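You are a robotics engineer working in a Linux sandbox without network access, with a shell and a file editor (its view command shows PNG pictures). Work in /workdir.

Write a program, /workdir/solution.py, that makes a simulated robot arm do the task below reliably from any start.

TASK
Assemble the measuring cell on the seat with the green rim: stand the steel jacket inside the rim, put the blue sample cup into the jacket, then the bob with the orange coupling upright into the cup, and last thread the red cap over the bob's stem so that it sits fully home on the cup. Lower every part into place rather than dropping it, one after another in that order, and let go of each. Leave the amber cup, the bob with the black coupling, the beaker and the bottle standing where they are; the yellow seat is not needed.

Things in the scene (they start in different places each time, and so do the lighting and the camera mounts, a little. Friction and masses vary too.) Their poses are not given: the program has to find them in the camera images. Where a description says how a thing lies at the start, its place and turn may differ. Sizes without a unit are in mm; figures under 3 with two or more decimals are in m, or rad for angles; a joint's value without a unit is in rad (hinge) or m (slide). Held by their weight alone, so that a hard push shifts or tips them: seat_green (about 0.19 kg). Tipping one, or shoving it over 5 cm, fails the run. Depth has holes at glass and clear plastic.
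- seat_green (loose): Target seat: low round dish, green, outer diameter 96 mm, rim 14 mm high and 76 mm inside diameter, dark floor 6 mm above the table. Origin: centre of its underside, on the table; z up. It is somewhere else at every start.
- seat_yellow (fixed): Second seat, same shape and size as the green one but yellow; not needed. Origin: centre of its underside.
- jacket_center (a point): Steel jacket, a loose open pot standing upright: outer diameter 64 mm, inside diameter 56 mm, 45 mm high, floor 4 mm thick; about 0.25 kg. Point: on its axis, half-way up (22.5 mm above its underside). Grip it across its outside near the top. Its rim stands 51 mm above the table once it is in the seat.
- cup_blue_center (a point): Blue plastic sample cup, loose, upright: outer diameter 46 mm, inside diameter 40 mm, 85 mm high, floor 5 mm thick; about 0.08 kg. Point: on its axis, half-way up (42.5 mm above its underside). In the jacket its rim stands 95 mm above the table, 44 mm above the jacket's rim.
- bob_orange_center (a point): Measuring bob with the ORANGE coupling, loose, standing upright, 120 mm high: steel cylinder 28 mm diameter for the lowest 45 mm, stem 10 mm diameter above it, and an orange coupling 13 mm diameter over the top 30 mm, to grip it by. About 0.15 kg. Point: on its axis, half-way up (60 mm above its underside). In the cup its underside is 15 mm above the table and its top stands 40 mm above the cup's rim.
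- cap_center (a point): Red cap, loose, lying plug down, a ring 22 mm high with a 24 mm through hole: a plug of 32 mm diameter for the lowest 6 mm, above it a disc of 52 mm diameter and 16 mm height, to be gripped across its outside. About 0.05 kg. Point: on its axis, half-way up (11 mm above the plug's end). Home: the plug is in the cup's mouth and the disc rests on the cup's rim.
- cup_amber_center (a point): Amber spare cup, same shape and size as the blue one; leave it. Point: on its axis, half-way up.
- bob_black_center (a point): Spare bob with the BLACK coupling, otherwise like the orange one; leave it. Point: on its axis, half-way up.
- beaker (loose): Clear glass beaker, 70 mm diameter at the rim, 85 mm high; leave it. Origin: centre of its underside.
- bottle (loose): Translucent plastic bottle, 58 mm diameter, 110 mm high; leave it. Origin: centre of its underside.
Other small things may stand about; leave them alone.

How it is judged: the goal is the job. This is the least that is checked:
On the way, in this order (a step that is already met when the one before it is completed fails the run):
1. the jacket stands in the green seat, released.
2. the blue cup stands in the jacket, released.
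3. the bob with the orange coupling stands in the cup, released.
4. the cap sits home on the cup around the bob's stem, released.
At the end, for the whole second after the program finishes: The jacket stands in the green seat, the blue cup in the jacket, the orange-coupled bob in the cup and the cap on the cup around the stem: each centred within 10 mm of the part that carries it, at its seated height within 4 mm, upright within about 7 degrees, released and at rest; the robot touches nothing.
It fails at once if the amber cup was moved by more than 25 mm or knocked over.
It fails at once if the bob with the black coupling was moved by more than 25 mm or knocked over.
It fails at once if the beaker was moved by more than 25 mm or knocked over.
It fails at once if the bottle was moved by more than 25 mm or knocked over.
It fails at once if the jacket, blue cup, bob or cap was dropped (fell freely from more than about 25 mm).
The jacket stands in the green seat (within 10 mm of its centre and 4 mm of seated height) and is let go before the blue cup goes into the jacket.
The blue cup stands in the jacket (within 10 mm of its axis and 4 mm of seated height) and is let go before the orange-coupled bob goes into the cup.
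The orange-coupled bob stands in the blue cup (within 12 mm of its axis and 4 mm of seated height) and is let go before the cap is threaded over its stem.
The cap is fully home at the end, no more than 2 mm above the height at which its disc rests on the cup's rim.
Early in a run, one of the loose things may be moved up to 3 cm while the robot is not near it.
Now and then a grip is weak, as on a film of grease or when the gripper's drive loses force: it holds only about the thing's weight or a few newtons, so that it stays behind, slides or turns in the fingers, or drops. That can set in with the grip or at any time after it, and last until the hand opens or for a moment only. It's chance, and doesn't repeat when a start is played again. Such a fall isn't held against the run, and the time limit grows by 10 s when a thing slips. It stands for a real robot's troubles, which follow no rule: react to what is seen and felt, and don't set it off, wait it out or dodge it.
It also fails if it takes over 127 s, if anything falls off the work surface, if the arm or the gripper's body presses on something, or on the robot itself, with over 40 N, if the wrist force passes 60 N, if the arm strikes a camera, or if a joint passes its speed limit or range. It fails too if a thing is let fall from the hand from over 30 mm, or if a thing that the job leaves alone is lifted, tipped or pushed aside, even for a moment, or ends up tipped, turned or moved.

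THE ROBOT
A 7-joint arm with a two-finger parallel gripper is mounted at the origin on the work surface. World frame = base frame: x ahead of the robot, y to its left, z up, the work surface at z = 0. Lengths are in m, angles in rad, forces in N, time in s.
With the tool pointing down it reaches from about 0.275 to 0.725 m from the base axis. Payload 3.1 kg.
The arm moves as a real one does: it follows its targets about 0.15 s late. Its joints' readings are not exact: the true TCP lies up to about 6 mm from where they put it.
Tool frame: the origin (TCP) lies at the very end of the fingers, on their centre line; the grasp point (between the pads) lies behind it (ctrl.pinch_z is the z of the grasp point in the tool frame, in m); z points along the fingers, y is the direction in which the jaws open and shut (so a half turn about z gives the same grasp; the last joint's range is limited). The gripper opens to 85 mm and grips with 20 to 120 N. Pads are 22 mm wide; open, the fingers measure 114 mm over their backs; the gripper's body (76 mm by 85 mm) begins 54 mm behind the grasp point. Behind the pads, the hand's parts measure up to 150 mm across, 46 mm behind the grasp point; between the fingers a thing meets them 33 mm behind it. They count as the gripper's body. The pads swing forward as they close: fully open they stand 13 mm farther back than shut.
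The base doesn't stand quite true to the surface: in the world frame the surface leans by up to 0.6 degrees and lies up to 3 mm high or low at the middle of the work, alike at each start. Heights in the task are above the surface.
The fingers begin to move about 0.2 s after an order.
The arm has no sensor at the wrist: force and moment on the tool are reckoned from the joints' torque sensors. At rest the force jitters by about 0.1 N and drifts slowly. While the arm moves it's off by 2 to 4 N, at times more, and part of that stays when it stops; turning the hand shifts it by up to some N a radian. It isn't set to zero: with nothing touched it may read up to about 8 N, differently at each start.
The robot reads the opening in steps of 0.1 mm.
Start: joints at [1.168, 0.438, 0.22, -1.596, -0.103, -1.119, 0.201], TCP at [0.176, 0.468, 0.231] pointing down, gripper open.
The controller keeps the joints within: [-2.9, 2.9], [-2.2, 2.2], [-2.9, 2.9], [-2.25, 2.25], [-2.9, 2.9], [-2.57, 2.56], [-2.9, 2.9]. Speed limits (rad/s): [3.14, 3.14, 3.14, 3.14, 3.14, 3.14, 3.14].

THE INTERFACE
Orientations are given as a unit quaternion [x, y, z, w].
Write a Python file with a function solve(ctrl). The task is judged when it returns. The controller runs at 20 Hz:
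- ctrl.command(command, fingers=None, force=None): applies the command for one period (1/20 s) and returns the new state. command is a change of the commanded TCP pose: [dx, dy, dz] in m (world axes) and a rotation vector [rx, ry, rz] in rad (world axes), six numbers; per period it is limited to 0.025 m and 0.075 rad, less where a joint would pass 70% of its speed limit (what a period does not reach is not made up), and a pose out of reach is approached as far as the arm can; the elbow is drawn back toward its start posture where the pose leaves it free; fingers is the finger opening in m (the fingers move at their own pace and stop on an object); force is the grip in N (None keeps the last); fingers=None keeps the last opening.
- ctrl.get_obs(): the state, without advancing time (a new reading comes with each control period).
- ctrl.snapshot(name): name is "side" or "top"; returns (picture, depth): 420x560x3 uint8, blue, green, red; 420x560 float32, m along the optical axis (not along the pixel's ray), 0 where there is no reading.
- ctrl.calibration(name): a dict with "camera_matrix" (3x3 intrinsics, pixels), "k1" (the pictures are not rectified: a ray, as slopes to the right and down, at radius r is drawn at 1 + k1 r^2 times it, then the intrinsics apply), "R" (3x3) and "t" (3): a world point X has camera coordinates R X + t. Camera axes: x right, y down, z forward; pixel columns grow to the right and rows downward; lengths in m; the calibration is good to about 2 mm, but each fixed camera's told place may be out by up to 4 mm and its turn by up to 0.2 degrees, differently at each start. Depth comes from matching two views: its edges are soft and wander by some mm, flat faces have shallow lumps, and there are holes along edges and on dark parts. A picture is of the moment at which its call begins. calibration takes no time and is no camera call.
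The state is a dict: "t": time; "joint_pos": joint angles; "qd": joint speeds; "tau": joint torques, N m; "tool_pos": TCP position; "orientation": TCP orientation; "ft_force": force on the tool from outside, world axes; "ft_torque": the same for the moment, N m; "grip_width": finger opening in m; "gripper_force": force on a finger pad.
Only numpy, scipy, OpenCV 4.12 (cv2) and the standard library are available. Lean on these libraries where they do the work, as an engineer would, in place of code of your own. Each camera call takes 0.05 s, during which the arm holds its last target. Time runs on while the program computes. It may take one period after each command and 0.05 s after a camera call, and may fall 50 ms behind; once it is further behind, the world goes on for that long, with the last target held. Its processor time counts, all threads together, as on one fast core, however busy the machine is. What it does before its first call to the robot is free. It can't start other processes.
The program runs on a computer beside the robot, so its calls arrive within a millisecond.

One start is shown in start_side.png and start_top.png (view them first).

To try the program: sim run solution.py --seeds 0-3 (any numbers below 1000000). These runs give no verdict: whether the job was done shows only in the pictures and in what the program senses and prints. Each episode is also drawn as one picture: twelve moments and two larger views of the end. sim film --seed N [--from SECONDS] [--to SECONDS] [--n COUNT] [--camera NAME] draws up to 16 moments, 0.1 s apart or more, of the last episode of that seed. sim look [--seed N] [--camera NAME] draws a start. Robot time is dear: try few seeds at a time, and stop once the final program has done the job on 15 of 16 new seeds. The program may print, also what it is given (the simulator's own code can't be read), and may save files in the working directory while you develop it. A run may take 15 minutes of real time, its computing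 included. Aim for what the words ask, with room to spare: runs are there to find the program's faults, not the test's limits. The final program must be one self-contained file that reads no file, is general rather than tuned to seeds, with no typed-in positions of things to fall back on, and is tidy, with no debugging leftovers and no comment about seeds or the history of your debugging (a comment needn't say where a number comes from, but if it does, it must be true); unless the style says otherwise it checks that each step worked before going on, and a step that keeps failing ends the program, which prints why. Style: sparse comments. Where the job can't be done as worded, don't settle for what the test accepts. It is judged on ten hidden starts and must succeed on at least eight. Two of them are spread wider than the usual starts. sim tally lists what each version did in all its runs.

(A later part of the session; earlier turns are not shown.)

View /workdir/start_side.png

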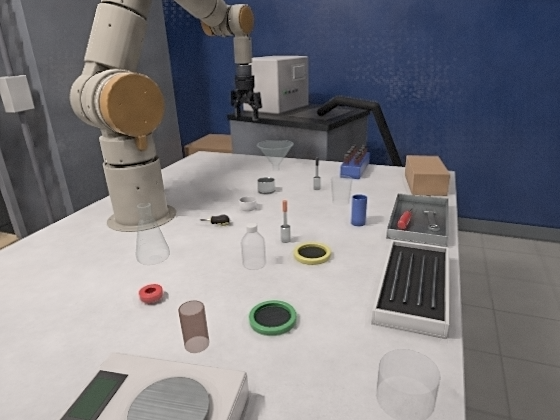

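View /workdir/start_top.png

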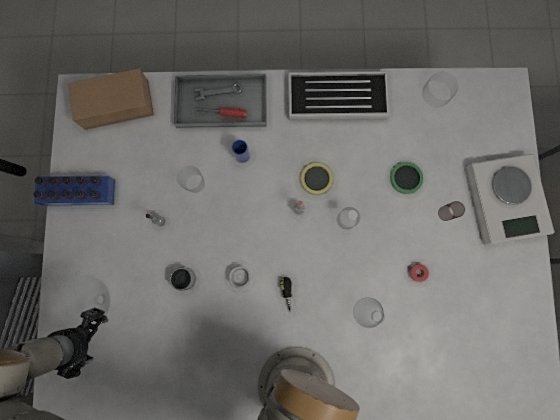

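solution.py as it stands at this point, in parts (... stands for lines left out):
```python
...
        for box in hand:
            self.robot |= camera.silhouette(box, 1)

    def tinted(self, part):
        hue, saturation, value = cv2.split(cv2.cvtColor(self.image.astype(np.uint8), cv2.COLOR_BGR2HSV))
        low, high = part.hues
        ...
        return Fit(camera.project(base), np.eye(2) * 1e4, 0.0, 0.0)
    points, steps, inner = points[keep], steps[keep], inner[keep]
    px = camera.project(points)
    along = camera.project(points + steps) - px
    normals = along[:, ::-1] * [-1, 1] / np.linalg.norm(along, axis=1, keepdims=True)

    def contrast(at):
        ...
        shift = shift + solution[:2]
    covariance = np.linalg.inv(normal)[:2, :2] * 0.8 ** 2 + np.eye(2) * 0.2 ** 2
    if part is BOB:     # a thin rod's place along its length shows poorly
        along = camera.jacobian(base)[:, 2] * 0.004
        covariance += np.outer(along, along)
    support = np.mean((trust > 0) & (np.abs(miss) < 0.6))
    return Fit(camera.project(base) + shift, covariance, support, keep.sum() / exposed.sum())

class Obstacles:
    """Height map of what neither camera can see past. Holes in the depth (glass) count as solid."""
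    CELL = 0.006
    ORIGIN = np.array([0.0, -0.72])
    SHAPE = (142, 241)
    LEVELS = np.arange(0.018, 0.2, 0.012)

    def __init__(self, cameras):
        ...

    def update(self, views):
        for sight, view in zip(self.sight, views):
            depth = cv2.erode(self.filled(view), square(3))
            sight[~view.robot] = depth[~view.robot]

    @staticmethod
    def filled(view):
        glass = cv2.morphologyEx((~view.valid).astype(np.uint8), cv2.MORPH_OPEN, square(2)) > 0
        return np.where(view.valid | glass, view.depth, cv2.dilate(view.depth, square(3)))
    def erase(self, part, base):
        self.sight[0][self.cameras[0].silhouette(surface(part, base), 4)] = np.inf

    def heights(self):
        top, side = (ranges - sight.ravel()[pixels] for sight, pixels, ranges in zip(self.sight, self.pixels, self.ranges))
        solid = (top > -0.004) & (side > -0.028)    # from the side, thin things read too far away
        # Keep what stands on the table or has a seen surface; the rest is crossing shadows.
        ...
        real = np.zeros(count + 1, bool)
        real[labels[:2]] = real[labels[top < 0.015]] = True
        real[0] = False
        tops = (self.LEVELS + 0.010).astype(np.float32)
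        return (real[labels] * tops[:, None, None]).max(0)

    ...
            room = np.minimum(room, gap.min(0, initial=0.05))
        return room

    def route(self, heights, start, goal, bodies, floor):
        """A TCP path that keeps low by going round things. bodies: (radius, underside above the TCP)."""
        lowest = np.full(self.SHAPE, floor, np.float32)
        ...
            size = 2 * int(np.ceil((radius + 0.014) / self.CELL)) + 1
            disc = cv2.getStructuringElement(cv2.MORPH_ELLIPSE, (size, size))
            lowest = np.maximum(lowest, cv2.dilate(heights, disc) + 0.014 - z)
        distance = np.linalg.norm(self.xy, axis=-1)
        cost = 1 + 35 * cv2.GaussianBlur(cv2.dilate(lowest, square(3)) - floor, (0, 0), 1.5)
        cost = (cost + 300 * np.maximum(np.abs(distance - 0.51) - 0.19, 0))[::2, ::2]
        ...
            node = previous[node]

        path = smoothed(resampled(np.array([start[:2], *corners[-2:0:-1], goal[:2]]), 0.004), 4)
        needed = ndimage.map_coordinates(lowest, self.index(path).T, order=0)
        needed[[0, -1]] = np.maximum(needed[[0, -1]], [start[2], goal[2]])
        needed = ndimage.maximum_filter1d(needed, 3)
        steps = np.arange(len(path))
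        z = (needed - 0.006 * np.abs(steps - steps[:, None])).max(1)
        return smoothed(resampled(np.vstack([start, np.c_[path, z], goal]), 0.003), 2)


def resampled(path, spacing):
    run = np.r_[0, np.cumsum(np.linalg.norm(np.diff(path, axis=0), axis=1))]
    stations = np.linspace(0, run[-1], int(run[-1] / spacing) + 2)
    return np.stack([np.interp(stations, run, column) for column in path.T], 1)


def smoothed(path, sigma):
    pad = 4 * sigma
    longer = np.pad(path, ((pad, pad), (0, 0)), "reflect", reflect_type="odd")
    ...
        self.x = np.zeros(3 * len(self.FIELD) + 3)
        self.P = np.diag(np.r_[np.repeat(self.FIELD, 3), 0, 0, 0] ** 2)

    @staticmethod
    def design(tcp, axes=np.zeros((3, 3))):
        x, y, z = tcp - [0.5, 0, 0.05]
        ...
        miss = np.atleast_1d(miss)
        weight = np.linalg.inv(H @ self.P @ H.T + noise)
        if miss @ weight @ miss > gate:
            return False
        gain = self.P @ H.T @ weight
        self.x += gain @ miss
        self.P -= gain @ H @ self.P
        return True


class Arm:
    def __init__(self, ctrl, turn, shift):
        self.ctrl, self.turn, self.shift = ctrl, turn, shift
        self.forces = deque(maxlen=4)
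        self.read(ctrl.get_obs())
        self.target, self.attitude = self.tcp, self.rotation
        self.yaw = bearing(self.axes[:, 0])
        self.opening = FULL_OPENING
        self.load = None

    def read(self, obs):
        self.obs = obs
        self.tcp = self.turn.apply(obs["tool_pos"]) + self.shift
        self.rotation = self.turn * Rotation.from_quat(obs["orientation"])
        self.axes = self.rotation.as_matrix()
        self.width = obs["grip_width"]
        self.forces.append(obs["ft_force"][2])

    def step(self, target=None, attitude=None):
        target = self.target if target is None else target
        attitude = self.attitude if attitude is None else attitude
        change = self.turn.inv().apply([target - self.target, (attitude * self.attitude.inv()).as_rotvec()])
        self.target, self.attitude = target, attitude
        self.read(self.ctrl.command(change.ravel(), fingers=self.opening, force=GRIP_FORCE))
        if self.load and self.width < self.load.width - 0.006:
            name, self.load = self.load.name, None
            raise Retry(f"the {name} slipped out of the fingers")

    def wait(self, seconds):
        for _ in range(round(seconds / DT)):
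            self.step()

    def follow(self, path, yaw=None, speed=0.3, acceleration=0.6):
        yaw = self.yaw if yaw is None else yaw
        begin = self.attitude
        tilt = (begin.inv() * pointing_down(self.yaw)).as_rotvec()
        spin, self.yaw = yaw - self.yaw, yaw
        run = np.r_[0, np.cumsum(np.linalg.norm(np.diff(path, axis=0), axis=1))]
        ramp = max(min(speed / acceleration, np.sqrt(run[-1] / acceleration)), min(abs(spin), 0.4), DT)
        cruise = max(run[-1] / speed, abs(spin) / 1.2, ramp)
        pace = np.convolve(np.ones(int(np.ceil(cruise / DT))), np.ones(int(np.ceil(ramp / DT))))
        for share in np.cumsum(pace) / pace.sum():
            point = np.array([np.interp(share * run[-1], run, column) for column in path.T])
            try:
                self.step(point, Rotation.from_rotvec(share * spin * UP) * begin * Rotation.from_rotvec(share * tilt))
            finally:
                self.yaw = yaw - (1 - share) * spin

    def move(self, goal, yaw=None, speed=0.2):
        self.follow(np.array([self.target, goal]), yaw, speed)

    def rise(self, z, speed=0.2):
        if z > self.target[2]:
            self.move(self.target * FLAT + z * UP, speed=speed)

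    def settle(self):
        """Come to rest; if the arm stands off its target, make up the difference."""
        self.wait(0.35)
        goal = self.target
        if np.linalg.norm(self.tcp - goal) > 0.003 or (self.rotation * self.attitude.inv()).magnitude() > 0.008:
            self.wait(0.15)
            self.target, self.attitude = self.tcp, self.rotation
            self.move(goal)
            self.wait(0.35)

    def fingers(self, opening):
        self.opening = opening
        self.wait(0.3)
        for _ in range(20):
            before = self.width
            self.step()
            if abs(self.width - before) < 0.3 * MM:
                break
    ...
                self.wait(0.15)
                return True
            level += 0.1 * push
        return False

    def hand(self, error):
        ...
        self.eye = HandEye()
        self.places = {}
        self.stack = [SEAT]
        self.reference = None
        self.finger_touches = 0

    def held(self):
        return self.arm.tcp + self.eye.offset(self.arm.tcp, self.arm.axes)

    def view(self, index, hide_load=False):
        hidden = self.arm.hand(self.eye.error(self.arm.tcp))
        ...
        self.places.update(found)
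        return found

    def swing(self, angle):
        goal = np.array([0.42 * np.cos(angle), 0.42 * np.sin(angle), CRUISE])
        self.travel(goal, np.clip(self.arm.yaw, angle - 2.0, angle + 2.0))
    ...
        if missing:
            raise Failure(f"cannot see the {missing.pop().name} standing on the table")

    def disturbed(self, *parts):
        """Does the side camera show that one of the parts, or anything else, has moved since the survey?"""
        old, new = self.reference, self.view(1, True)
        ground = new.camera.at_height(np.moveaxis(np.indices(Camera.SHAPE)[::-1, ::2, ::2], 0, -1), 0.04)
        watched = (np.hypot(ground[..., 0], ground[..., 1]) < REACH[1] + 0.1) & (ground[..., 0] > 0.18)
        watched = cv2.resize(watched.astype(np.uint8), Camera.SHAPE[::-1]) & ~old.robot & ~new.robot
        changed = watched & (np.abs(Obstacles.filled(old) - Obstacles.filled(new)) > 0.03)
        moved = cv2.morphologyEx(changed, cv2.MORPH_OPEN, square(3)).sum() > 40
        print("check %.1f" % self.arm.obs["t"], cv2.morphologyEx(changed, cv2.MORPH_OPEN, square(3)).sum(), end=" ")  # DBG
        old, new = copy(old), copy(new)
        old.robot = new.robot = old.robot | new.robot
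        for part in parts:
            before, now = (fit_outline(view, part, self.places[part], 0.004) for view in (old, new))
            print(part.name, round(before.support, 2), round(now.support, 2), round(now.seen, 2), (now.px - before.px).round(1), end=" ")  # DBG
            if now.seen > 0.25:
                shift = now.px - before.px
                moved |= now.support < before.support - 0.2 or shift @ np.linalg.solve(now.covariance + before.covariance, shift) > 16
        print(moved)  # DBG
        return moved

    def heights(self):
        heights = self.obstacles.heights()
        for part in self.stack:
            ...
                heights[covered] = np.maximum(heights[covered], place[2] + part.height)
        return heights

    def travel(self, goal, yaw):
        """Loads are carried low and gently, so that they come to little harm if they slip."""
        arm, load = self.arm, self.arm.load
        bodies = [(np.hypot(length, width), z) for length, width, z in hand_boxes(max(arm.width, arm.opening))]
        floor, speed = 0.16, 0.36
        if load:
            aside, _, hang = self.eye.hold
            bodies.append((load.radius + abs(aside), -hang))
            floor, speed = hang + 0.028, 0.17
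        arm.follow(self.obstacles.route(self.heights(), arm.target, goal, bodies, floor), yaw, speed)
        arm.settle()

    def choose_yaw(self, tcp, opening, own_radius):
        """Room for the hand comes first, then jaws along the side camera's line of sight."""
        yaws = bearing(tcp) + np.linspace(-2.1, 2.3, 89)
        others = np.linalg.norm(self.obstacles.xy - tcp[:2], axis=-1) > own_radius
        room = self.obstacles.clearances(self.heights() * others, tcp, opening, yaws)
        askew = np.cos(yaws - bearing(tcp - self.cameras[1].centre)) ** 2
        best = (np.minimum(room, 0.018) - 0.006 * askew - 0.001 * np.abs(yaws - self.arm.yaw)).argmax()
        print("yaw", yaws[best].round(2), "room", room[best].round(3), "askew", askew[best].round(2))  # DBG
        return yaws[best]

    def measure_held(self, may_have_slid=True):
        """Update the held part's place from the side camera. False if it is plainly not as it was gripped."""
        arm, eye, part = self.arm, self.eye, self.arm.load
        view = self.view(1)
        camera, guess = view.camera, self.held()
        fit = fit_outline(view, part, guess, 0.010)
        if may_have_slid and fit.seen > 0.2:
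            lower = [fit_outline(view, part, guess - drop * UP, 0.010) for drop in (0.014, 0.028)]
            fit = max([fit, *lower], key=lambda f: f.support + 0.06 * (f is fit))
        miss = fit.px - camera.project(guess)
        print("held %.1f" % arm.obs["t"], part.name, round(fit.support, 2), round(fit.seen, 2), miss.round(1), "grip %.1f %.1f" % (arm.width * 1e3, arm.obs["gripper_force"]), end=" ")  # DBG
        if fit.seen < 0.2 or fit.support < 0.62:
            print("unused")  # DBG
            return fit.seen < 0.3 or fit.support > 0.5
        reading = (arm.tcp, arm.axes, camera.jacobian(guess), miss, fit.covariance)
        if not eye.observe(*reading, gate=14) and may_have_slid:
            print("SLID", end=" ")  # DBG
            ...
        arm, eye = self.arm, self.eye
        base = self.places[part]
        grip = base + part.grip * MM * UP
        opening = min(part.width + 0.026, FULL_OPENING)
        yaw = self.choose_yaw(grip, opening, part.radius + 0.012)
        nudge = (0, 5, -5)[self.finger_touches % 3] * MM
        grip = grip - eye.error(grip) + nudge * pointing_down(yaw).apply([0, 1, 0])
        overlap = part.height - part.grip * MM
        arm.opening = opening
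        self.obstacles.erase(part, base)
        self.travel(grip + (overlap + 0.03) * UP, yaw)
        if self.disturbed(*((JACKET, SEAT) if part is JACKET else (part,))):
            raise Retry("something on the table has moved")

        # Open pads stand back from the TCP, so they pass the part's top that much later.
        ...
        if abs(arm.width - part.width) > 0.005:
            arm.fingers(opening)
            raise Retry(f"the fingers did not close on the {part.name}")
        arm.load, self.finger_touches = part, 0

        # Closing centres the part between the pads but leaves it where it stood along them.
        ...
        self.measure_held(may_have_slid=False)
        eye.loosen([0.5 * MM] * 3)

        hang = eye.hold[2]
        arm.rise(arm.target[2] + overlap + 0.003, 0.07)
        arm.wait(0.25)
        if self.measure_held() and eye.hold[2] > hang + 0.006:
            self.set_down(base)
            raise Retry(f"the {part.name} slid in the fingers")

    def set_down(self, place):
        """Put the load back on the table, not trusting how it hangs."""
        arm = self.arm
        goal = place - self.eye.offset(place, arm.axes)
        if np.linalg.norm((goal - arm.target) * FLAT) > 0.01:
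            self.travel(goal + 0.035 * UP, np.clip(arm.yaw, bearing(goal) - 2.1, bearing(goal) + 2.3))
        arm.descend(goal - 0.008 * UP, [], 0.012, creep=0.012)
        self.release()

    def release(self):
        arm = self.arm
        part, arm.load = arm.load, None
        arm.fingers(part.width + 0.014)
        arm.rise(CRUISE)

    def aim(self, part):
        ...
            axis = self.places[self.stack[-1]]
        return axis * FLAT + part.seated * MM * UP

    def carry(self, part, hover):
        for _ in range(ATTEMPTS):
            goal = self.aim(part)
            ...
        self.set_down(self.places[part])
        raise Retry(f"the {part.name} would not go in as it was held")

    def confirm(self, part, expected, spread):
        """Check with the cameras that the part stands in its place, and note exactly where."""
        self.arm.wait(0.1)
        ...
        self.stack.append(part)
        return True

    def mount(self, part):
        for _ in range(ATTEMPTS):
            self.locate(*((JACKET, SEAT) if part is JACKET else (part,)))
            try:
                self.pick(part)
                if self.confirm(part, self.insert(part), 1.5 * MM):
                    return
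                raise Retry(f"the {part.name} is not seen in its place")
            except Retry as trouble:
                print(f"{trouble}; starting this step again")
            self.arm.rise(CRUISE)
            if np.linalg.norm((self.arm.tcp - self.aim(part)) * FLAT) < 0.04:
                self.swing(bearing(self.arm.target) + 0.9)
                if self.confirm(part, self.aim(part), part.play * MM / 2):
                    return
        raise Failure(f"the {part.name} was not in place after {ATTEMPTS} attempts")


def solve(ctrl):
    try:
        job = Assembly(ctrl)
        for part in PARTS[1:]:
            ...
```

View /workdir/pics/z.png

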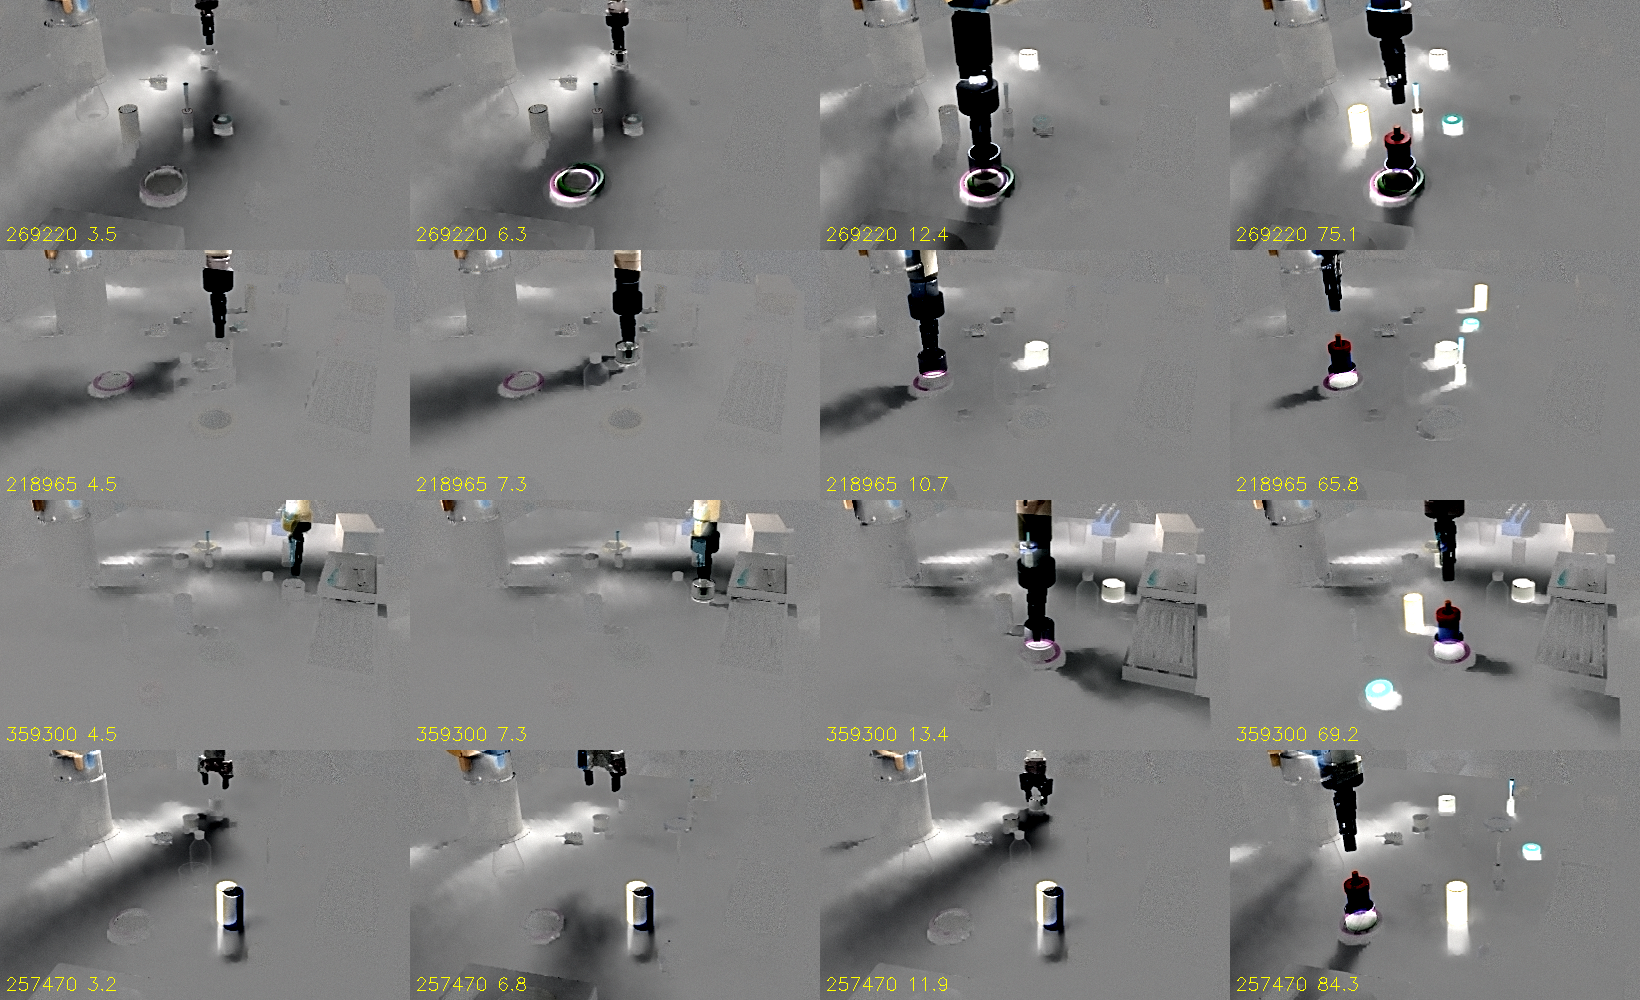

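```bash
cd /workdir; python3 - <<'E'
s=open('solution.py').read()
def rep(a,b):
    global s
    assert s.count(a)==1,a
    s=s.replace(a,b)
def block(a,b,new):
    global s
    i=s.index(a);j=s.index(b,i)
    s=s[:i]+new+s[j:]
rep("np.arange(0.018, 0.2, 0.012)","np.arange(0.015, 0.2, 0.012)")
rep("(self.LEVELS + 0.010)","(self.LEVELS + 0.011)")
block("    def route(self","        distance = np.linalg.norm(self.xy",'''    def lowest(self, heights, bodies):
        """The lowest safe TCP height over each cell. bodies: (radius, underside above the TCP)."""
        lowest = np.zeros(self.SHAPE, np.float32)
        for radius, z in bodies:
            size = 2 * int(np.ceil((radius + self.MARGIN) / self.CELL)) + 1
            near = cv2.dilate(heights, cv2.getStructuringElement(cv2.MORPH_ELLIPSE, (size, size)))
            lowest = np.maximum(lowest, (near + self.MARGIN - z) * (near > 0))
        return lowest

    def lookup(self, field, points):
        return field[tuple(self.index(points).round().astype(int).T)]

    def route(self, lowest, floor, start, goal):
        """A path of (x, y, z, yaw) that keeps near `floor` by going round things where it can."""
        lowest = np.maximum(lowest, floor)
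''')
rep("    CELL = 0.006\n","    CELL = 0.006\n    MARGIN = 0.014\n")
rep("ndimage.map_coordinates(lowest, self.index(path).T, order=0)","self.lookup(lowest, path)")
rep("""        return smoothed(resampled(np.vstack([start, np.c_[path, z], goal]), 0.003), 2)
""","""        aloft = np.c_[path, z, np.linspace(start[3], goal[3], len(path))]
        return smoothed(resampled(np.vstack([start, aloft, goal]), 0.003), 2)
""")
block("def resampled(","def smoothed(",'''def run_length(path):
    return np.r_[0, np.cumsum(np.linalg.norm(np.diff(path, axis=0), axis=1))]


def along(path, run, stations):
    return np.stack([np.interp(stations, run, column) for column in path.T], 1)


def resampled(path, spacing):
    run = run_length(path[:, :3])
    return along(path, run, np.linspace(0, run[-1], int(run[-1] / spacing) + 2))


''')
rep("        along = camera.jacobian(base)[:, 2] * 0.004\n        covariance += np.outer(along, along)","        doubt = camera.jacobian(base)[:, 2] * 0.004\n        covariance += np.outer(doubt, doubt)")
rep("""    along = camera.project(points + steps) - px
    normals = along[:, ::-1] * [-1, 1] / np.linalg.norm(along, axis=1, keepdims=True)""","""    tangents = camera.project(points + steps) - px
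    normals = tangents[:, ::-1] * [-1, 1] / np.linalg.norm(tangents, axis=1, keepdims=True)""")
block("class Arm:","    def fingers(",'''class Arm:
    TURN_RATE = 1.2

    def __init__(self, ctrl, turn, shift):
        self.ctrl, self.turn, self.shift = ctrl, turn, shift
        self.forces = deque(maxlen=4)
        self.read(ctrl.get_obs())
        self.target, self.attitude = self.tcp, self.rotation
        self.yaw = bearing(self.axes[:, 0])
        self.opening = FULL_OPENING
        self.load = None
        self.weak = False

    def read(self, obs):
        self.obs = obs
        self.tcp = self.turn.apply(obs["tool_pos"]) + self.shift
        self.rotation = self.turn * Rotation.from_quat(obs["orientation"])
        self.axes = self.rotation.as_matrix()
        self.width = obs["grip_width"]
        self.forces.append(obs["ft_force"][2])

    def step(self, target):
        attitude = pointing_down(self.yaw)
        change = self.turn.inv().apply([target - self.target, (attitude * self.attitude.inv()).as_rotvec()])
        self.target, self.attitude = target, attitude
        self.read(self.ctrl.command(change.ravel(), fingers=self.opening, force=GRIP_FORCE))
        self.weak = bool(self.load) and (self.weak or self.obs["gripper_force"] < 0.55 * GRIP_FORCE)
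        if self.load and self.width < self.load.width - 0.006:
            name, self.load = self.load.name, None
            raise Retry(f"the {name} slipped out of the fingers")

    def wait(self, seconds):
        for _ in range(round(seconds / DT)):
            self.step(self.target)

    def follow(self, path, speed, halt=lambda: False, acceleration=0.6):
        """Run along (x, y, z, yaw) points with a trapezoidal speed. False if `halt` ended it early."""
        run = run_length(path * [1, 1, 1, speed / self.TURN_RATE])
        ramp = max(min(speed / acceleration, np.sqrt(run[-1] / acceleration)), DT)
        pace = np.convolve(*(np.ones(int(np.ceil(t / DT))) for t in (ramp, max(run[-1] / speed, ramp))))
        for point in along(path, run, run[-1] * np.cumsum(pace) / pace.sum()):
            self.yaw = point[3]
            self.step(point[:3])
            if halt():
                return False
        return True

    def move(self, goal, speed=0.2, halt=lambda: False):
        self.follow(np.array([[*self.target, self.yaw], [*goal, self.yaw]]), speed, halt)

    def rise(self, z, speed=0.2):
        if z > self.target[2]:
            self.move(self.target * FLAT + z * UP, speed)

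    def settle(self):
        """Come to rest; if the arm stands off its target, make up the difference."""
        self.wait(0.35)
        goal = self.target
        if np.linalg.norm(self.tcp - goal) > 0.003 or (self.rotation * self.attitude.inv()).magnitude() > 0.008:
            self.wait(0.15)
            self.target, self.attitude = self.tcp, self.rotation
            self.move(goal)
            self.wait(0.35)

''')
rep("""            self.step()
            if abs""","""            self.wait(DT)
            if abs""")
block("    def swing(self","    def disturbed(",'''    def swing_clear(self, place, turn=0.9):
        """Swing the arm out of the top camera's view of `place`."""
        angle = bearing(place)
        angle = np.clip(angle + (turn if angle < 0.3 else -turn), -1.25, 1.25)
        goal = np.array([0.42 * np.cos(angle), 0.42 * np.sin(angle), 0.06 if self.arm.load else CRUISE])
        self.travel(goal, np.clip(self.arm.yaw, angle - 2.0, angle + 2.0))

    def locate(self, *parts):
        """Find the parts from above, from several arm positions if need be."""
        missing = set(parts) - set(self.survey())
        start = self.arm.target
        for turn in (0.9, -0.9, 1.6):
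            if missing:
                self.swing_clear(start, turn)
                missing -= set(self.survey())
        if missing:
            raise Failure(f"cannot see the {missing.pop().name} standing upright on the table")

''')
block("    def disturbed(","    def heights(self):\n        heights = self.obs",'''    def disturbed(self, *parts):
        """Does the side camera show that one of the parts, or anything else, has moved since the survey?"""
        old, new = copy(self.reference), self.view(1, True)
        old.robot = new.robot = old.robot | new.robot
        changed = self.watched & ~new.robot & (np.abs(old.filled() - new.filled()) > 0.03)
        moved = cv2.morphologyEx(changed.astype(np.uint8), cv2.MORPH_OPEN, square(3)).sum() > 40
        print("check %.1f" % self.arm.obs["t"], cv2.morphologyEx(changed.astype(np.uint8), cv2.MORPH_OPEN, square(3)).sum(), end=" ")  # DBG
        for part in parts:
            before, now = (fit_outline(view, part, self.places[part], 0.004) for view in (old, new))
            print(part.name, round(before.support, 2), round(now.support, 2), round(now.seen, 2), (now.px - before.px).round(1), end=" ")  # DBG
            shift = now.px - before.px
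            shifted = shift @ np.linalg.solve(now.covariance + before.covariance, shift) > 16
            moved |= now.seen > 0.2 and (shifted or now.support < before.support - 0.2)
        print(moved)  # DBG
        return moved

''')
block("    @staticmethod\n    def filled","    def erase","")
rep("self.filled(view)","view.filled()")
rep("    def tinted(self",'''    def filled(self):
        """Depth with specks filled in; larger holes stay 0."""
        glass = cv2.morphologyEx((~self.valid).astype(np.uint8), cv2.MORPH_OPEN, square(2)) > 0
        return np.where(self.valid | glass, self.depth, cv2.dilate(self.depth, square(3)))

    def tinted(self''')
rep("""        self.finger_touches = 0

""","""        self.finger_touches = 0
        ground = self.cameras[1].at_height(np.moveaxis(np.indices(Camera.SHAPE)[::-1], 0, -1), 0.04)
        self.watched = (np.hypot(ground[..., 0], ground[..., 1]) < REACH[1] + 0.1) & (ground[..., 0] > 0.18)

""")
block("    def travel(","    def measure_held(",'''    def travel(self, goal, yaw):
        """Loads go low and gently. One whose grip weakens is put down at the first free spot."""
        arm, load, obstacles = self.arm, self.arm.load, self.obstacles
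        bodies = [(np.hypot(length, width), z) for length, width, z in hand_boxes(max(arm.width, arm.opening))]
        aside, _, hang = self.eye.hold
        if load:
            bodies.append((load.radius + abs(aside), -hang))
        lowest = obstacles.lowest(self.heights(), bodies)
        path = obstacles.route(lowest, hang + 0.028 if load else 0.16, np.r_[arm.target, arm.yaw], np.r_[goal, yaw])
        if not arm.follow(path, 0.17 if load else 0.36, lambda: arm.weak and obstacles.lookup(lowest, arm.target) < hang):
            self.set_down()
            raise Retry(f"the grip on the {load.name} went weak")
        arm.settle()

    def choose_yaw(self, tcp, opening, own_radius):
        """Room for the hand comes first, then jaws along the side camera's line of sight. Returns yaw and room."""
        yaws = bearing(tcp) + np.linspace(-2.1, 2.3, 89)
        others = np.linalg.norm(self.obstacles.xy - tcp[:2], axis=-1) > own_radius
        room = self.obstacles.clearances(self.heights() * others, tcp, opening, yaws)
        askew = np.cos(yaws - bearing(tcp - self.cameras[1].centre)) ** 2
        best = (np.minimum(room, 0.018) - 0.006 * askew - 0.001 * np.abs(yaws - self.arm.yaw)).argmax()
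        print("yaw", yaws[best].round(2), "room", room[best].round(3), "askew", askew[best].round(2))  # DBG
        return yaws[best], room[best]

''')
rep("False if it is plainly not as it was gripped.","False if the view is too poor for that.")
rep("if may_have_slid and fit.seen > 0.2:","if may_have_slid and fit.seen > 0.14:")
rep("key=lambda f: f.support + 0.06 * (f is fit))","key=lambda f: (f.support + 0.06 * (f is fit)) * (f.seen > 0.14))")
rep("if fit.seen < 0.2 or fit.support < 0.62:","if fit.seen < 0.14 or fit.support < 0.62:")
rep("            return fit.seen < 0.3 or fit.support > 0.5\n","            return False\n")
rep("""        opening = min(part.width + 0.026, FULL_OPENING)
        yaw = self.choose_yaw(grip, opening, part.radius + 0.012)
""","""        for opening in (min(part.width + 0.026, FULL_OPENING), part.width + 0.016):
            yaw, room = self.choose_yaw(grip, opening, part.radius + 0.012)
            if room > 0.008:
                break
""")
rep("""        if self.disturbed(*((JACKET, SEAT) if part is JACKET else (part,))):
""","""        if self.disturbed(part, *self.unused_seat()):
""")
block("        hang = eye.hold[2]","    def release(",'''        hang = eye.hold[2]
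        arm.move(arm.target + (overlap + 0.003) * UP, 0.07, lambda: arm.weak)
        arm.wait(0.25)
        if arm.weak or (self.measure_held() and eye.hold[2] > hang + 0.006):
            self.set_down()
            raise Retry(f"the grip on the {part.name} is weak")
        if self.disturbed(*self.unused_seat()):
            self.set_down()
            raise Retry("something on the table has moved")

    def unused_seat(self):
        return self.stack if len(self.stack) == 1 else []

    def set_down(self):
        """Lower the load on to the table right here, not trusting how it hangs."""
        arm = self.arm
        rest = (arm.tcp - self.held())[2]
        arm.descend(arm.target * FLAT + (rest - 0.004) * UP, [(-np.inf, rest + 0.035)], 0.05, creep=0.014)
        self.release()

''')
block("    def carry(","    def confirm(",'''    def carry(self, place, height, yaw):
        self.travel(place * FLAT + height * UP - self.eye.offset(place, pointing_down(yaw).as_matrix()), yaw)

    def insert(self, part):
        """Lower the part until it rests at its seated height, let go, and return its place."""
        arm, eye = self.arm, self.eye
        hover = (part.gates[0] + (25 if part is JACKET else 14)) * MM
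        for _ in range(2):
            yaw, _ = self.choose_yaw(self.aim(part) + part.grip * MM * UP, part.width + 0.014, SEAT.radius + 0.006)
            self.carry(self.aim(part), hover, yaw)
            if not (self.unused_seat() and self.disturbed(SEAT)):
                break
            print("something on the table has moved; looking again")
            self.swing_clear(self.places[SEAT])
            self.locate(SEAT)

        sight = bearing(self.aim(part) - self.cameras[1].centre)
        for nudge in (0, 3, -3):
            measured = self.measure_held()
            if not measured:
                arm.rise(arm.target[2] + 0.04)
                arm.settle()
                measured = self.measure_held()
            goal = self.aim(part) + circle(nudge, 0, np.array([sight]))[0]
            offset = self.held() - arm.tcp
            arm.rise(part.gates[0] * MM + 0.008 - offset[2], 0.05)
            arm.move((goal - offset) * FLAT + arm.target[2] * UP, 0.05)
            zones = [np.array([z - 5.5, z + 4]) * MM - offset[2] for z in (*part.gates, part.seated)]
            touched = arm.descend(goal - offset - 0.005 * UP, zones, 0.035 if measured else 0.018)
            short = self.held()[2] - goal[2]
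            print("lowered %.1f" % arm.obs["t"], touched, ((self.held() - goal) * 1e3).round(1))  # DBG
            if short < (0.003 if part is CAP else 0.0045):
                if touched:
                    eye.observe(arm.tcp, arm.axes, UP, -short, (0.4 * MM) ** 2)
                place = self.held() * FLAT + goal[2] * UP
                self.release()
                return place
            print(f"the {part.name} stopped {short / MM:.0f} mm short of its seat")
            arm.rise(max(hover - offset[2], arm.target[2] + 0.02), 0.06)
            arm.settle()
        self.carry(self.places[part], 0.035, self.pick_yaw)
        self.set_down()
        raise Retry(f"the {part.name} would not go in as it was held")

''')
rep("arm.load, self.finger_touches = part, 0","arm.load, self.pick_yaw, self.finger_touches = part, yaw, 0")
rep("        self.reference = None\n","        self.reference = None\n        self.pick_yaw = None\n")
block("    def mount(self, part)","def solve",'''    def mount(self, part):
        for _ in range(ATTEMPTS):
            try:
                self.locate(part, *self.unused_seat())
                self.pick(part)
                if self.confirm(part, self.insert(part), 1.5 * MM):
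                    return
                raise Retry(f"the {part.name} is not seen in its place")
            except Retry as trouble:
                print(f"{trouble}; starting this step again")
            self.arm.rise(CRUISE)
            over_stack = np.linalg.norm((self.arm.tcp - self.aim(part)) * FLAT) < 0.04
            self.survey()
            self.swing_clear(self.arm.target)
            if over_stack and self.confirm(part, self.aim(part), part.play * MM / 2):
                return
        raise Failure(f"the {part.name} was not in place after {ATTEMPTS} attempts")


''')
open('solution.py','w').write(s)
E
# fault injection: pretend the pad force sags, once per part, at different moments
cat > inj.py <<'E'

_step=Arm.read; _st={}
def _read(self,obs):
    L=getattr(self,'load',None)
    if L:
        k=_st.setdefault(L.name,[0,False]);k[0]+=1
        when={'jacket':None,'blue cup':45,'bob':5,'cap':50}[L.name]
        if when and when<=k[0]<when+4: obs=dict(obs,gripper_force=6.0)
    _step(self,obs)
Arm.read=_read
E
cat solution.py inj.py rec.py > dev_inj.py; cat solution.py rec.py > dev.py; sim run dev_inj.py --seeds 6; sim run dev.py --seeds 7-9
```

```text
seed 6: ran (124.3 s, 1.45 s of it while the program computed)
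  peaks (forces smoothed over 0.04 s; joint_speed as a share of its limit): {'wrist_N': 24.29, 'joint_speed': 0.4}
  printed:
    yaw -0.13 room 0.019 askew 0.32
    check 4.7 0 jacket 0.88 0.85 0.84 [-0.1  0.1] green seat 0.98 0.98 1.0 [-0. -0.] False
    held 7.5 jacket 1.0 0.22 [ 1.3 -1.3] grip 62.3 30.1 range 1.3 err [ 0.8  6.3 -0.2] hold [-0.2 -0.1 17.2]
    held 8.5 jacket 1.0 0.22 [ 0.1 -0.5] grip 62.3 28.4 range 0.7 err [ 0.9  6.9 -0.2] hold [-0.3 -0.2 17. ]
    check 8.5 0 green seat 0.98 0.98 1.0 [0. 0.] False
    yaw 0.83 room 0.02 askew 0.09
    check 12.0 0 green seat 1.0 0.98 0.56 [-0.1  0.1] False
    held 12.0 jacket 0.87 0.25 [1.5 0.5] grip 62.3 28.4 range 2.9 err [ 2.4  9.7 -2.7] hold [ 0.2 -0.1 16.8]
    lowered 15.0 True [ 0.2  0.2 -1.8]
    confirm jacket 0.75 1.0 [-0.4  0. ] 0.2 confirm jacket 0.81 0.51 [-0.  -0.6] 2.5 off [ 0.8 -1.4  0. ]
    jacket in place
    yaw -0.69 room 0.018 askew 0.74
    check 20.4 9 blue cup 0.93 0.94 1.0 [-0.  -0.1] False
    held 23.3 blue cup 0.94 0.37 [-0.3  0.5] grip 45.5 26.6 range 1.5 err [ 0.3  6.5 -0.6] hold [ 0.3  0.  50.4]
    held 24.4 blue cup 1.0 0.39 [-0.1  0.1] grip 45.5 25.7 range 2.2 err [ 0.4  6.5 -0.7] hold [-0.   0.  50.5]
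    check 24.4 0 False
    yaw 0.43 room 0.05 askew 0.01
    the grip on the blue cup went weak; starting this step again
    yaw -0.67 room 0.019 askew 0.85
    check 35.4 0 blue cup 0.96 0.96 1.0 [ 0.  -0.1] False
    held 38.4 blue cup 0.96 0.36 [-0.7  0.4] grip 44.5 25.8 range 1.6 err [-0.1  7.1 -0.5] hold [ 0.6  0.1 47.8]
    held 39.4 blue cup 0.96 0.38 [-0.   0.2] grip 44.5 25.7 range 1.9 err [-0.1  7.1 -0.6] hold [ 0.5  0.1 48. ]
    check 39.4 9 False
    yaw 0.43 room 0.05 askew 0.01
    held 42.0 blue cup 0.96 0.47 [-0.2  0.7] grip 44.5 25.7 range 2.2 err [ 2.2  7.1 -1.5] hold [-0.   0.1 48.4]
    lowered 45.7 True [ 0.6 -0.5 -1.3]
    confirm blue cup 0.84 1.0 [-0.1 -0.6] 1.3 confirm blue cup 0.84 0.23 [ 0.2 -0.5] 0.8 off [0.  0.3 0. ]
    blue cup in place
    yaw 0.36 room 0.024 askew 0.01
    check 50.8 21 bob 0.93 0.92 1.0 [ 0. -0.] False
    held 53.6 bob 0.96 0.66 [ 0.2 -0.1] grip 12.2 26.2 range None err [-1.   5.9  0.4] hold [ 0.8  0.  87.8]
    the grip on the bob is weak; starting this step again
    yaw 0.01 room 0.016 askew 0.06
    check 61.8 9 bob 0.9 0.93 1.0 [-0. -0.] False
    held 64.6 bob 0.96 0.66 [ 0.2 -0. ] grip 12.2 26.0 range None err [-0.9  6.5  0.6] hold [ 0.5 -0.  88.2]
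    the grip on the bob is weak; starting this step again
    yaw 0.16 room 0.018 askew 0.01
    check 72.7 0 bob 0.9 0.94 1.0 [ 0. -0.] False
    held 75.5 bob 0.93 0.65 [ 0.1 -0.1] grip 12.2 26.5 range None err [-0.9  6.6  0.8] hold [ 0.5 -0.  87.7]
    held 76.4 bob 0.95 0.66 [ 0.1 -0.2] grip 12.2 26.2 range None err [-0.9  6.8  0.6] hold [ 0.6 -0.  87.7]
    check 76.4 0 False
    yaw 0.43 room 0.05 askew 0.01
    held 82.5 bob 0.87 0.65 [ 2.3 -1.7] grip 12.2 26.2 range None err [ 2.9  6.9 -0.8] hold [ 4.4 -0.1 86.9]
    lowered 87.5 True [ 0.2 -0.5 -1. ]
    confirm bob 0.8 1.0 [0.1 1.4] 0.6 confirm bob 0.0 0.0 [-0.1  0.1] 0.0 off [ 0.4 -0.9  0. ]
    bob in place
    yaw -1.11 room 0.016 askew 0.96
    check 92.6 0 cap 0.83 0.85 1.0 [-0.2 -0. ] False
    held 95.2 cap 0.75 0.58 [-0.4  0. ] grip 50.1 26.5 range None err [-3.5  6.4  0.5] hold [0.1 0.1 2.1]
    held 96.0 cap 0.68 0.57 [-0.7  0. ] grip 50.1 26.0 range None err [-3.8  6.4  0.4] hold [0.1 0.2 2.1]
    check 96.0 0 False
    yaw -2.52 room 0.05 askew 0.01
    the grip on the cap went weak; starting this step again
    yaw 0.27 room 0.05 askew 0.01
    check 107.7 0 cap 0.94 0.97 0.72 [0. 0.] False
    held 110.2 cap 1.0 0.25 [-0.2 -0.1] grip 50.8 26.1 range None err [-3.5  6.6  0.8] hold [-1.  -0.   3.2]
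    held 111.0 cap 1.0 0.34 [-0.1 -0. ] grip 50.8 26.1 range None err [-3.5  6.6  0.7] hold [-1.2  0.   3.2]
    check 111.0 0 False
    yaw 0.43 room 0.05 askew 0.01
    held 115.6 cap 1.0 0.31 [-0.4 -0.8] grip 50.8 26.1 range None err [2.2 6.8 0.5] hold [-1.5 -0.1  2.8]
    lowered 119.9 True [ 0.  -0.4  0.1]
    confirm cap 0.92 1.0 [-0.  -0.1] 0.1 confirm cap 0.92 0.15 [ 0.5 -0.7] 1.5 off [-0.1 -0.   0. ]
    cap in place
    end 121.7167 /workdir/data/r_146099.pkl
seed 6 drawn, picture: /workdir/pics/film_19_6.png
1 run
seed 7: ran (116.1 s, 1.4 s of it while the program computed)
  peaks (forces smoothed over 0.04 s; joint_speed as a share of its limit): {'wrist_N': 15.3, 'joint_speed': 0.49}
  printed:
    yaw 0.35 room 0.019 askew 0.03
    check 4.1 76 jacket 0.96 0.94 0.83 [-0. -0.] green seat 0.9 0.88 1.0 [ 0. -0.] True
    something on the table has moved; starting this step again
    yaw 0.35 room 0.019 askew 0.03
    check 13.3 9 jacket 0.96 0.93 0.79 [-0. -0.] green seat 0.89 0.88 1.0 [-0. -0.] False
    held 16.1 jacket 0.92 0.47 [ 0.1 -0.6] grip 62.5 30.1 range None err [-1.   3.2  0.2] hold [ 0.4 -0.  15.4]
    held 17.1 jacket 0.97 0.46 [ 0.1 -0.3] grip 62.5 28.4 range None err [-1.2  3.9  0.2] hold [ 0.6 -0.1 15.3]
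    check 17.1 0 green seat 0.89 0.88 1.0 [-0. -0.] False
    yaw 0.37 room 0.05 askew 0.0
    check 22.2 281 green seat 0.92 0.99 0.57 [0. 0.] True
    something on the table has moved; looking again
    yaw 0.37 room 0.05 askew 0.0
    check 33.6 9 green seat 0.93 0.99 0.57 [0. 0.] False
    held 33.6 jacket 0.87 0.49 [ 3.  -0.4] grip 62.5 28.3 range 5.8 err [ 1.   6.7 -0.9] hold [ 4.1 -0.2 16.3]
    lowered 36.8 True [ 0.3 -0.2 -2.4]
    confirm jacket 0.78 1.0 [0.  0.2] 0.2 confirm jacket 0.0 0.0 [-0.1  0.1] 0.0 off [ 1.2 -2.4  0. ]
    jacket in place
    yaw -1.16 room 0.015 askew 0.97
    check 45.5 0 blue cup 0.94 0.95 1.0 [-0. -0.] False
    held 48.5 blue cup 0.88 0.42 [-1.6  0.3] grip 46.0 27.2 range 0.4 err [-0.1  4.3  0.1] hold [ 0.   0.  50.2]
    held 49.5 blue cup 0.97 0.42 [0.3 0.2] grip 46.0 25.7 range 1.0 err [ 0.1  4.4 -0. ] hold [ 0.1 -0.1 50.3]
    check 49.5 37 False
    yaw 0.27 room 0.05 askew 0.01
    held 53.4 blue cup 0.93 0.49 [-0.7  0.7] grip 46.0 25.8 range 2.8 err [-0.9  4.1 -0.3] hold [-0.8 -0.2 51.8]
    lowered 57.1 True [ 0.8 -0.4 -1.8]
    confirm blue cup 0.83 1.0 [ 0.1 -0.2] 0.2 confirm blue cup 0.0 0.0 [0.2 0. ] 0.0 off [ 1.  -0.5  0. ]
    blue cup in place
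    yaw 0.27 room 0.05 askew 0.01
    check 60.5 0 bob 0.82 0.8 0.61 [-0. -0.] False
    held 63.2 bob 0.87 0.39 [ 0.4 -0.2] grip 12.2 26.1 range None err [-1.7  3.3 -0.2] hold [ 1.1 -0.  88.4]
    the grip on the bob is weak; starting this step again
    yaw 0.27 room 0.05 askew 0.01
    check 71.2 0 bob 0.82 0.78 0.74 [-0.  -0.1] False
    held 74.0 bob 0.85 0.39 [ 0.3 -0.2] grip 12.2 26.3 range None err [-1.7  3.4 -0.2] hold [ 1.3 -0.  88.4]
    the grip on the bob is weak; starting this step again
    yaw 0.26 room 0.05 askew 0.01
    check 83.7 0 bob 0.75 0.73 0.75 [ 0.  -0.1] False
    held 86.5 bob 0.89 0.4 [ 0.2 -0.3] grip 12.2 26.3 range None err [-1.6  3.5 -0.1] hold [ 0.9 -0.  88.4]
    held 87.4 bob 0.81 0.63 [-0.  -0.6] grip 12.2 25.9 range None err [-1.6  3.6 -0.3] hold [ 0.9 -0.  88.3]
    check 87.4 0 False
    yaw 0.27 room 0.05 askew 0.01
    held 89.4 bob 0.83 0.66 [ 0.6 -0.2] grip 12.2 25.9 range None err [-0.1  4.  -0.7] hold [ 1.7 -0.  88.3]
    lowered 94.2 True [ 0.2 -0.5  0. ]
    confirm bob 0.8 1.0 [-0.3 -0.8] 0.3 confirm bob 0.0 0.0 [-0.  -0.2] 0.0 off [-0.3 -0.5  0. ]
    bob in place
    yaw 0.29 room 0.05 askew 0.0
    check 100.5 0 cap 0.97 0.87 0.7 [ 0. -0.] False
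    held 103.0 cap 1.0 0.32 [-0.4  0. ] grip 51.5 26.6 range None err [-4.5  2.5  0.4] hold [-1.6  0.   3.8]
    held 103.8 cap 1.0 0.32 [-0.2 -0.1] grip 51.5 26.2 range None err [-4.5  2.7  0.3] hold [-1.9 -0.   3.7]
    check 103.8 0 False
    yaw 0.32 room 0.05 askew 0.0
    held 107.3 cap 1.0 0.31 [-0.1 -0.3] grip 51.5 26.2 range None err [-0.4  4.  -0.1] hold [-2.  -0.   3.5]
    lowered 111.7 True [0.  0.1 0.1]
    confirm cap 0.93 1.0 [ 0.1 -0. ] 0.0 confirm cap 0.0 0.0 [0. 0.] 0.0 off [0.2 0.2 0. ]
    cap in place
    end 113.55 /workdir/data/r_376154.pkl
seed 8: ran (103.92 s, 1.52 s of it while the program computed)
  peaks (forces smoothed over 0.04 s; joint_speed as a share of its limit): {'wrist_N': 20.9, 'joint_speed': 0.48}
  printed:
    yaw 0.15 room 0.019 askew 0.07
    check 4.8 190 jacket 0.85 0.31 0.76 [ 2.8 -0.5] green seat 0.86 0.85 1.0 [-0. -0.] True
    something on the table has moved; starting this step again
    yaw -0.18 room 0.019 askew 0.3
    check 11.0 0 jacket 0.86 0.84 0.82 [0.  0.1] green seat 0.88 0.88 0.68 [ 0. -0.] False
    held 13.8 jacket 0.82 0.22 [ 1.1 -0.4] grip 63.7 29.1 range 0.3 err [ 0.5  3.  -0.3] hold [-0.2 -0.  17.3]
    held 14.8 jacket 0.87 0.35 [ 0.2 -0.3] grip 63.6 28.4 range -0.1 err [ 0.6  3.5 -0.3] hold [-0.2 -0.1 17.1]
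    check 14.8 0 green seat 0.87 0.86 0.62 [ 0. -0.] False
    yaw 0.2 room 0.049 askew 0.01
    check 18.0 423 green seat 0.96 0.97 0.63 [-0.  0.] True
    something on the table has moved; looking again
    yaw 0.2 room 0.049 askew 0.01
    check 26.8 0 green seat 0.97 1.0 0.6 [0.  0.1] False
    held 26.8 jacket 0.89 0.53 [-0.3  0.7] grip 63.6 28.4 range None err [ 0.6  1.9 -1.3] hold [-0.8 -0.1 17.7]
    lowered 30.0 True [ 0.5  0.  -1.3]
    confirm jacket 0.85 1.0 [ 0. -0.] 0.0 confirm jacket 1.0 0.2 [-0.8 -0.1] 1.7 off [ 0.9 -1.4  0. ]
    jacket in place
    yaw 0.88 room 0.01 askew 0.24
    check 37.3 9 blue cup 0.96 0.94 1.0 [0.1 0.1] False
    held 40.3 blue cup 1.0 0.35 [-0.9 -0.2] grip 45.8 26.9 range None err [-1.7  1.4 -1.1] hold [ 2.  -0.  49.9]
    held 41.3 blue cup 1.0 0.35 [-0.1  0.1] grip 45.8 25.7 range None err [-1.8  1.4 -1.2] hold [ 1.8 -0.1 49.9]
    check 41.3 45 True
    something on the table has moved; starting this step again
    yaw 1.14 room 0.013 askew 0.49
    check 51.0 0 blue cup 0.97 0.97 1.0 [-0.  0.] False
    held 53.9 blue cup 1.0 0.34 [-0.4  0.1] grip 45.8 25.7 range None err [-2.8  1.4 -1.3] hold [ 1.2 -0.1 50.1]
    held 55.0 blue cup 1.0 0.34 [-0.2  0.1] grip 45.8 25.7 range None err [-3.   1.3 -1.4] hold [ 1.1 -0.1 50.1]
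    check 55.0 39 False
    yaw 0.4 room 0.05 askew 0.01
    held 57.6 blue cup 0.92 0.5 [0.2 0.3] grip 45.8 25.7 range None err [-1.7  1.4 -1.2] hold [ 1.8 -0.1 50.6]
    lowered 61.5 True [ 0.6  0.2 -0.2]
    confirm blue cup 0.8 1.0 [ 0.2 -0.3] 1.2 confirm blue cup 0.0 0.0 [0.3 0.1] 0.0 off [0.9 1.2 0. ]
    blue cup in place
    yaw 0.38 room 0.05 askew 0.0
    check 68.5 15 bob 0.81 0.89 0.74 [ 0.  -0.1] False
    held 71.3 bob 0.9 0.42 [ 0.2 -0.1] grip 12.1 26.2 range None err [-2.9  0.6 -1.4] hold [ 0.3  0.  90.1]
    held 72.3 bob 0.94 0.54 [-0.1 -0.3] grip 12.1 25.8 range None err [-2.9  0.7 -1.5] hold [ 0.1 -0.  90.1]
    check 72.3 0 False
    yaw 0.35 room 0.05 askew 0.0
    held 74.3 bob 0.85 0.68 [-0.  -0.4] grip 12.1 25.8 range None err [-1.8  1.3 -1.5] hold [ 0.1 -0.  90. ]
    lowered 79.3 True [0.9 0.2 0. ]
    confirm bob 0.81 1.0 [-0.2  0.4] 0.3 confirm bob 0.0 0.0 [-0.1 -0.1] 0.0 off [ 0.4 -0.   0. ]
    bob in place
    yaw 1.56 room 0.002 askew 0.8
    yaw 1.56 room 0.002 askew 0.8
    check 84.2 0 cap 0.92 0.95 0.99 [ 0. -0.] False
    held 86.7 cap 0.92 0.43 [0.5 0.2] grip 50.8 26.3 range None err [ 0.3  5.4 -0.4] hold [0.4 0.  5.7]
    held 87.4 cap 0.95 0.45 [0.2 0. ] grip 50.8 26.1 range None err [ 0.5  5.4 -0.4] hold [0.5 0.1 5.7]
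    check 87.4 0 False
    yaw 0.4 room 0.05 askew 0.01
    held 94.9 cap 0.9 0.32 [ 0.3 -0.6] grip 50.8 26.1 range None err [-1.1  1.9 -1.3] hold [1.  0.  4.6]
    lowered 99.5 True [ 0.5 -0.1  0.5]
    confirm cap 0.78 1.0 [-0.  -0.2] 0.3 confirm cap 0.81 0.2 [ 0.2 -0.8] 1.4 off [0.4 0.4 0. ]
    cap in place
    end 101.3333 /workdir/data/r_249224.pkl
seed 9: ran (92.31 s, 1.46 s of it while the program computed)
  peaks (forces smoothed over 0.04 s; joint_speed as a share of its limit): {'wrist_N': 17.38, 'joint_speed': 0.6}
  printed:
    yaw 0.37 room 0.018 askew 0.04
    check 4.2 0 jacket 0.81 0.8 0.82 [0.1 0.1] green seat 0.71 0.48 1.0 [-1.2 -3. ] True
    something on the table has moved; starting this step again
    yaw 0.37 room 0.018 askew 0.04
    check 12.4 9 jacket 0.82 0.84 0.82 [0.1 0.1] green seat 0.75 0.74 1.0 [0. 0.] False
    held 15.2 jacket 0.72 0.45 [-0.5 -0.9] grip 61.9 31.6 range None err [-2.   4.9 -0.6] hold [-0.2 -0.  17.9]
    held 16.2 jacket 0.88 0.43 [-0.2 -0.7] grip 61.9 29.6 range None err [-2.9  7.1 -0.6] hold [-0.2 -0.2 17.6]
    check 16.2 16 green seat 0.75 0.76 1.0 [ 0. -0.] False
    yaw 0.39 room 0.05 askew 0.0
    check 22.1 258 green seat 0.86 0.92 0.57 [ 0.1 -0. ] True
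    something on the table has moved; looking again
    yaw 0.39 room 0.05 askew 0.0
    check 31.3 9 green seat 0.91 0.9 0.57 [-0.  -0.1] False
    held 31.3 jacket 0.76 0.56 [ 1.6 -1. ] grip 61.9 29.6 range 2.8 err [-1.   6.3  0. ] hold [ 1.9 -0.2 17.2]
    lowered 34.0 True [0.2 0.1 1.3]
    confirm jacket 0.79 1.0 [-0.1  0.4] 0.8 confirm jacket 0.0 0.0 [-0.4  0.1] 0.0 off [ 0.1 -0.1  0. ]
    jacket in place
    yaw -1.33 room 0.018 askew 0.88
    check 39.4 12 blue cup 0.93 0.91 1.0 [-0.  -0.1] False
    held 42.3 blue cup 0.96 0.39 [1.4 0.4] grip 44.9 25.9 range 0.5 err [ 2.2  9.1 -0.9] hold [ 0.5 -0.  50. ]
    held 43.4 blue cup 0.94 0.39 [0.1 0.1] grip 44.9 25.9 range 0.9 err [ 2.3  9.2 -0.8] hold [ 0.4 -0.1 50.1]
    check 43.4 24 False
    yaw -2.46 room 0.05 askew 0.05
    held 45.9 blue cup 0.94 0.37 [0.8 0.2] grip 44.9 25.9 range 1.6 err [ 1.   7.9 -0.5] hold [-1.  0. 51.]
    lowered 50.0 True [ 0.4 -0.3 -1.3]
    confirm blue cup 0.81 1.0 [ 0.  -0.1] 0.1 confirm blue cup 0.0 0.0 [ 0.1 -0. ] 0.0 off [ 0.4 -0.3  0. ]
    blue cup in place
    yaw 0.26 room 0.05 askew 0.01
    check 56.3 0 bob 0.91 0.94 1.0 [0.  0.4] False
    held 59.1 bob 0.94 0.66 [-0.1  0.6] grip 12.1 27.0 range None err [-2.2  7.  -0.5] hold [ 1.2  0.  88.5]
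    held 60.0 bob 0.83 0.66 [-0.  -0.2] grip 12.1 27.0 range None err [-2.2  7.2 -0.6] hold [ 1.2  0.  88.5]
    check 60.0 0 False
    yaw 0.39 room 0.05 askew 0.0
    held 64.6 bob 0.9 0.67 [ 0.9 -0.2] grip 12.1 27.0 range None err [ 1.4  7.9 -0.6] hold [ 3.  -0.  88.5]
    lowered 69.4 True [ 0.3 -0.3  0.5]
    confirm bob 0.91 1.0 [-0.   1.3] 0.7 confirm bob 0.0 0.0 [-0.1 -0. ] 0.0 off [ 0.2 -0.6  0. ]
    bob in place
    yaw 0.35 room 0.05 askew 0.01
    check 74.3 0 cap 0.76 0.74 0.89 [-0.   0.1] False
    held 76.9 cap 0.96 0.27 [-0.3 -0.2] grip 50.1 26.5 range None err [-5.5  7.3 -0.6] hold [-1.6 -0.   4.3]
    held 77.6 cap 1.0 0.29 [-0.3 -0.2] grip 50.1 26.1 range None err [-5.8  8.1 -0.6] hold [-2.  -0.1  4.2]
    check 77.6 0 False
    yaw 0.39 room 0.05 askew 0.0
    held 83.6 cap 0.87 0.35 [-0.5 -0.1] grip 50.1 26.1 range None err [ 0.9  7.6 -0.7] hold [-2.4 -0.   4.1]
    lowered 87.9 True [ 0.1 -0.3  0.5]
    confirm cap 0.91 1.0 [ 0. -0.] 0.0 confirm cap 0.0 0.0 [0. 0.] 0.0 off [ 0.  -0.1  0. ]
    cap in place
    end 89.725 /workdir/data/r_376251.pkl
seed 7 drawn, picture: /workdir/pics/film_22_7.png
seed 8 drawn, picture: /workdir/pics/film_22_8.png
seed 9 drawn, picture: /workdir/pics/film_22_9.png
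3 run
```

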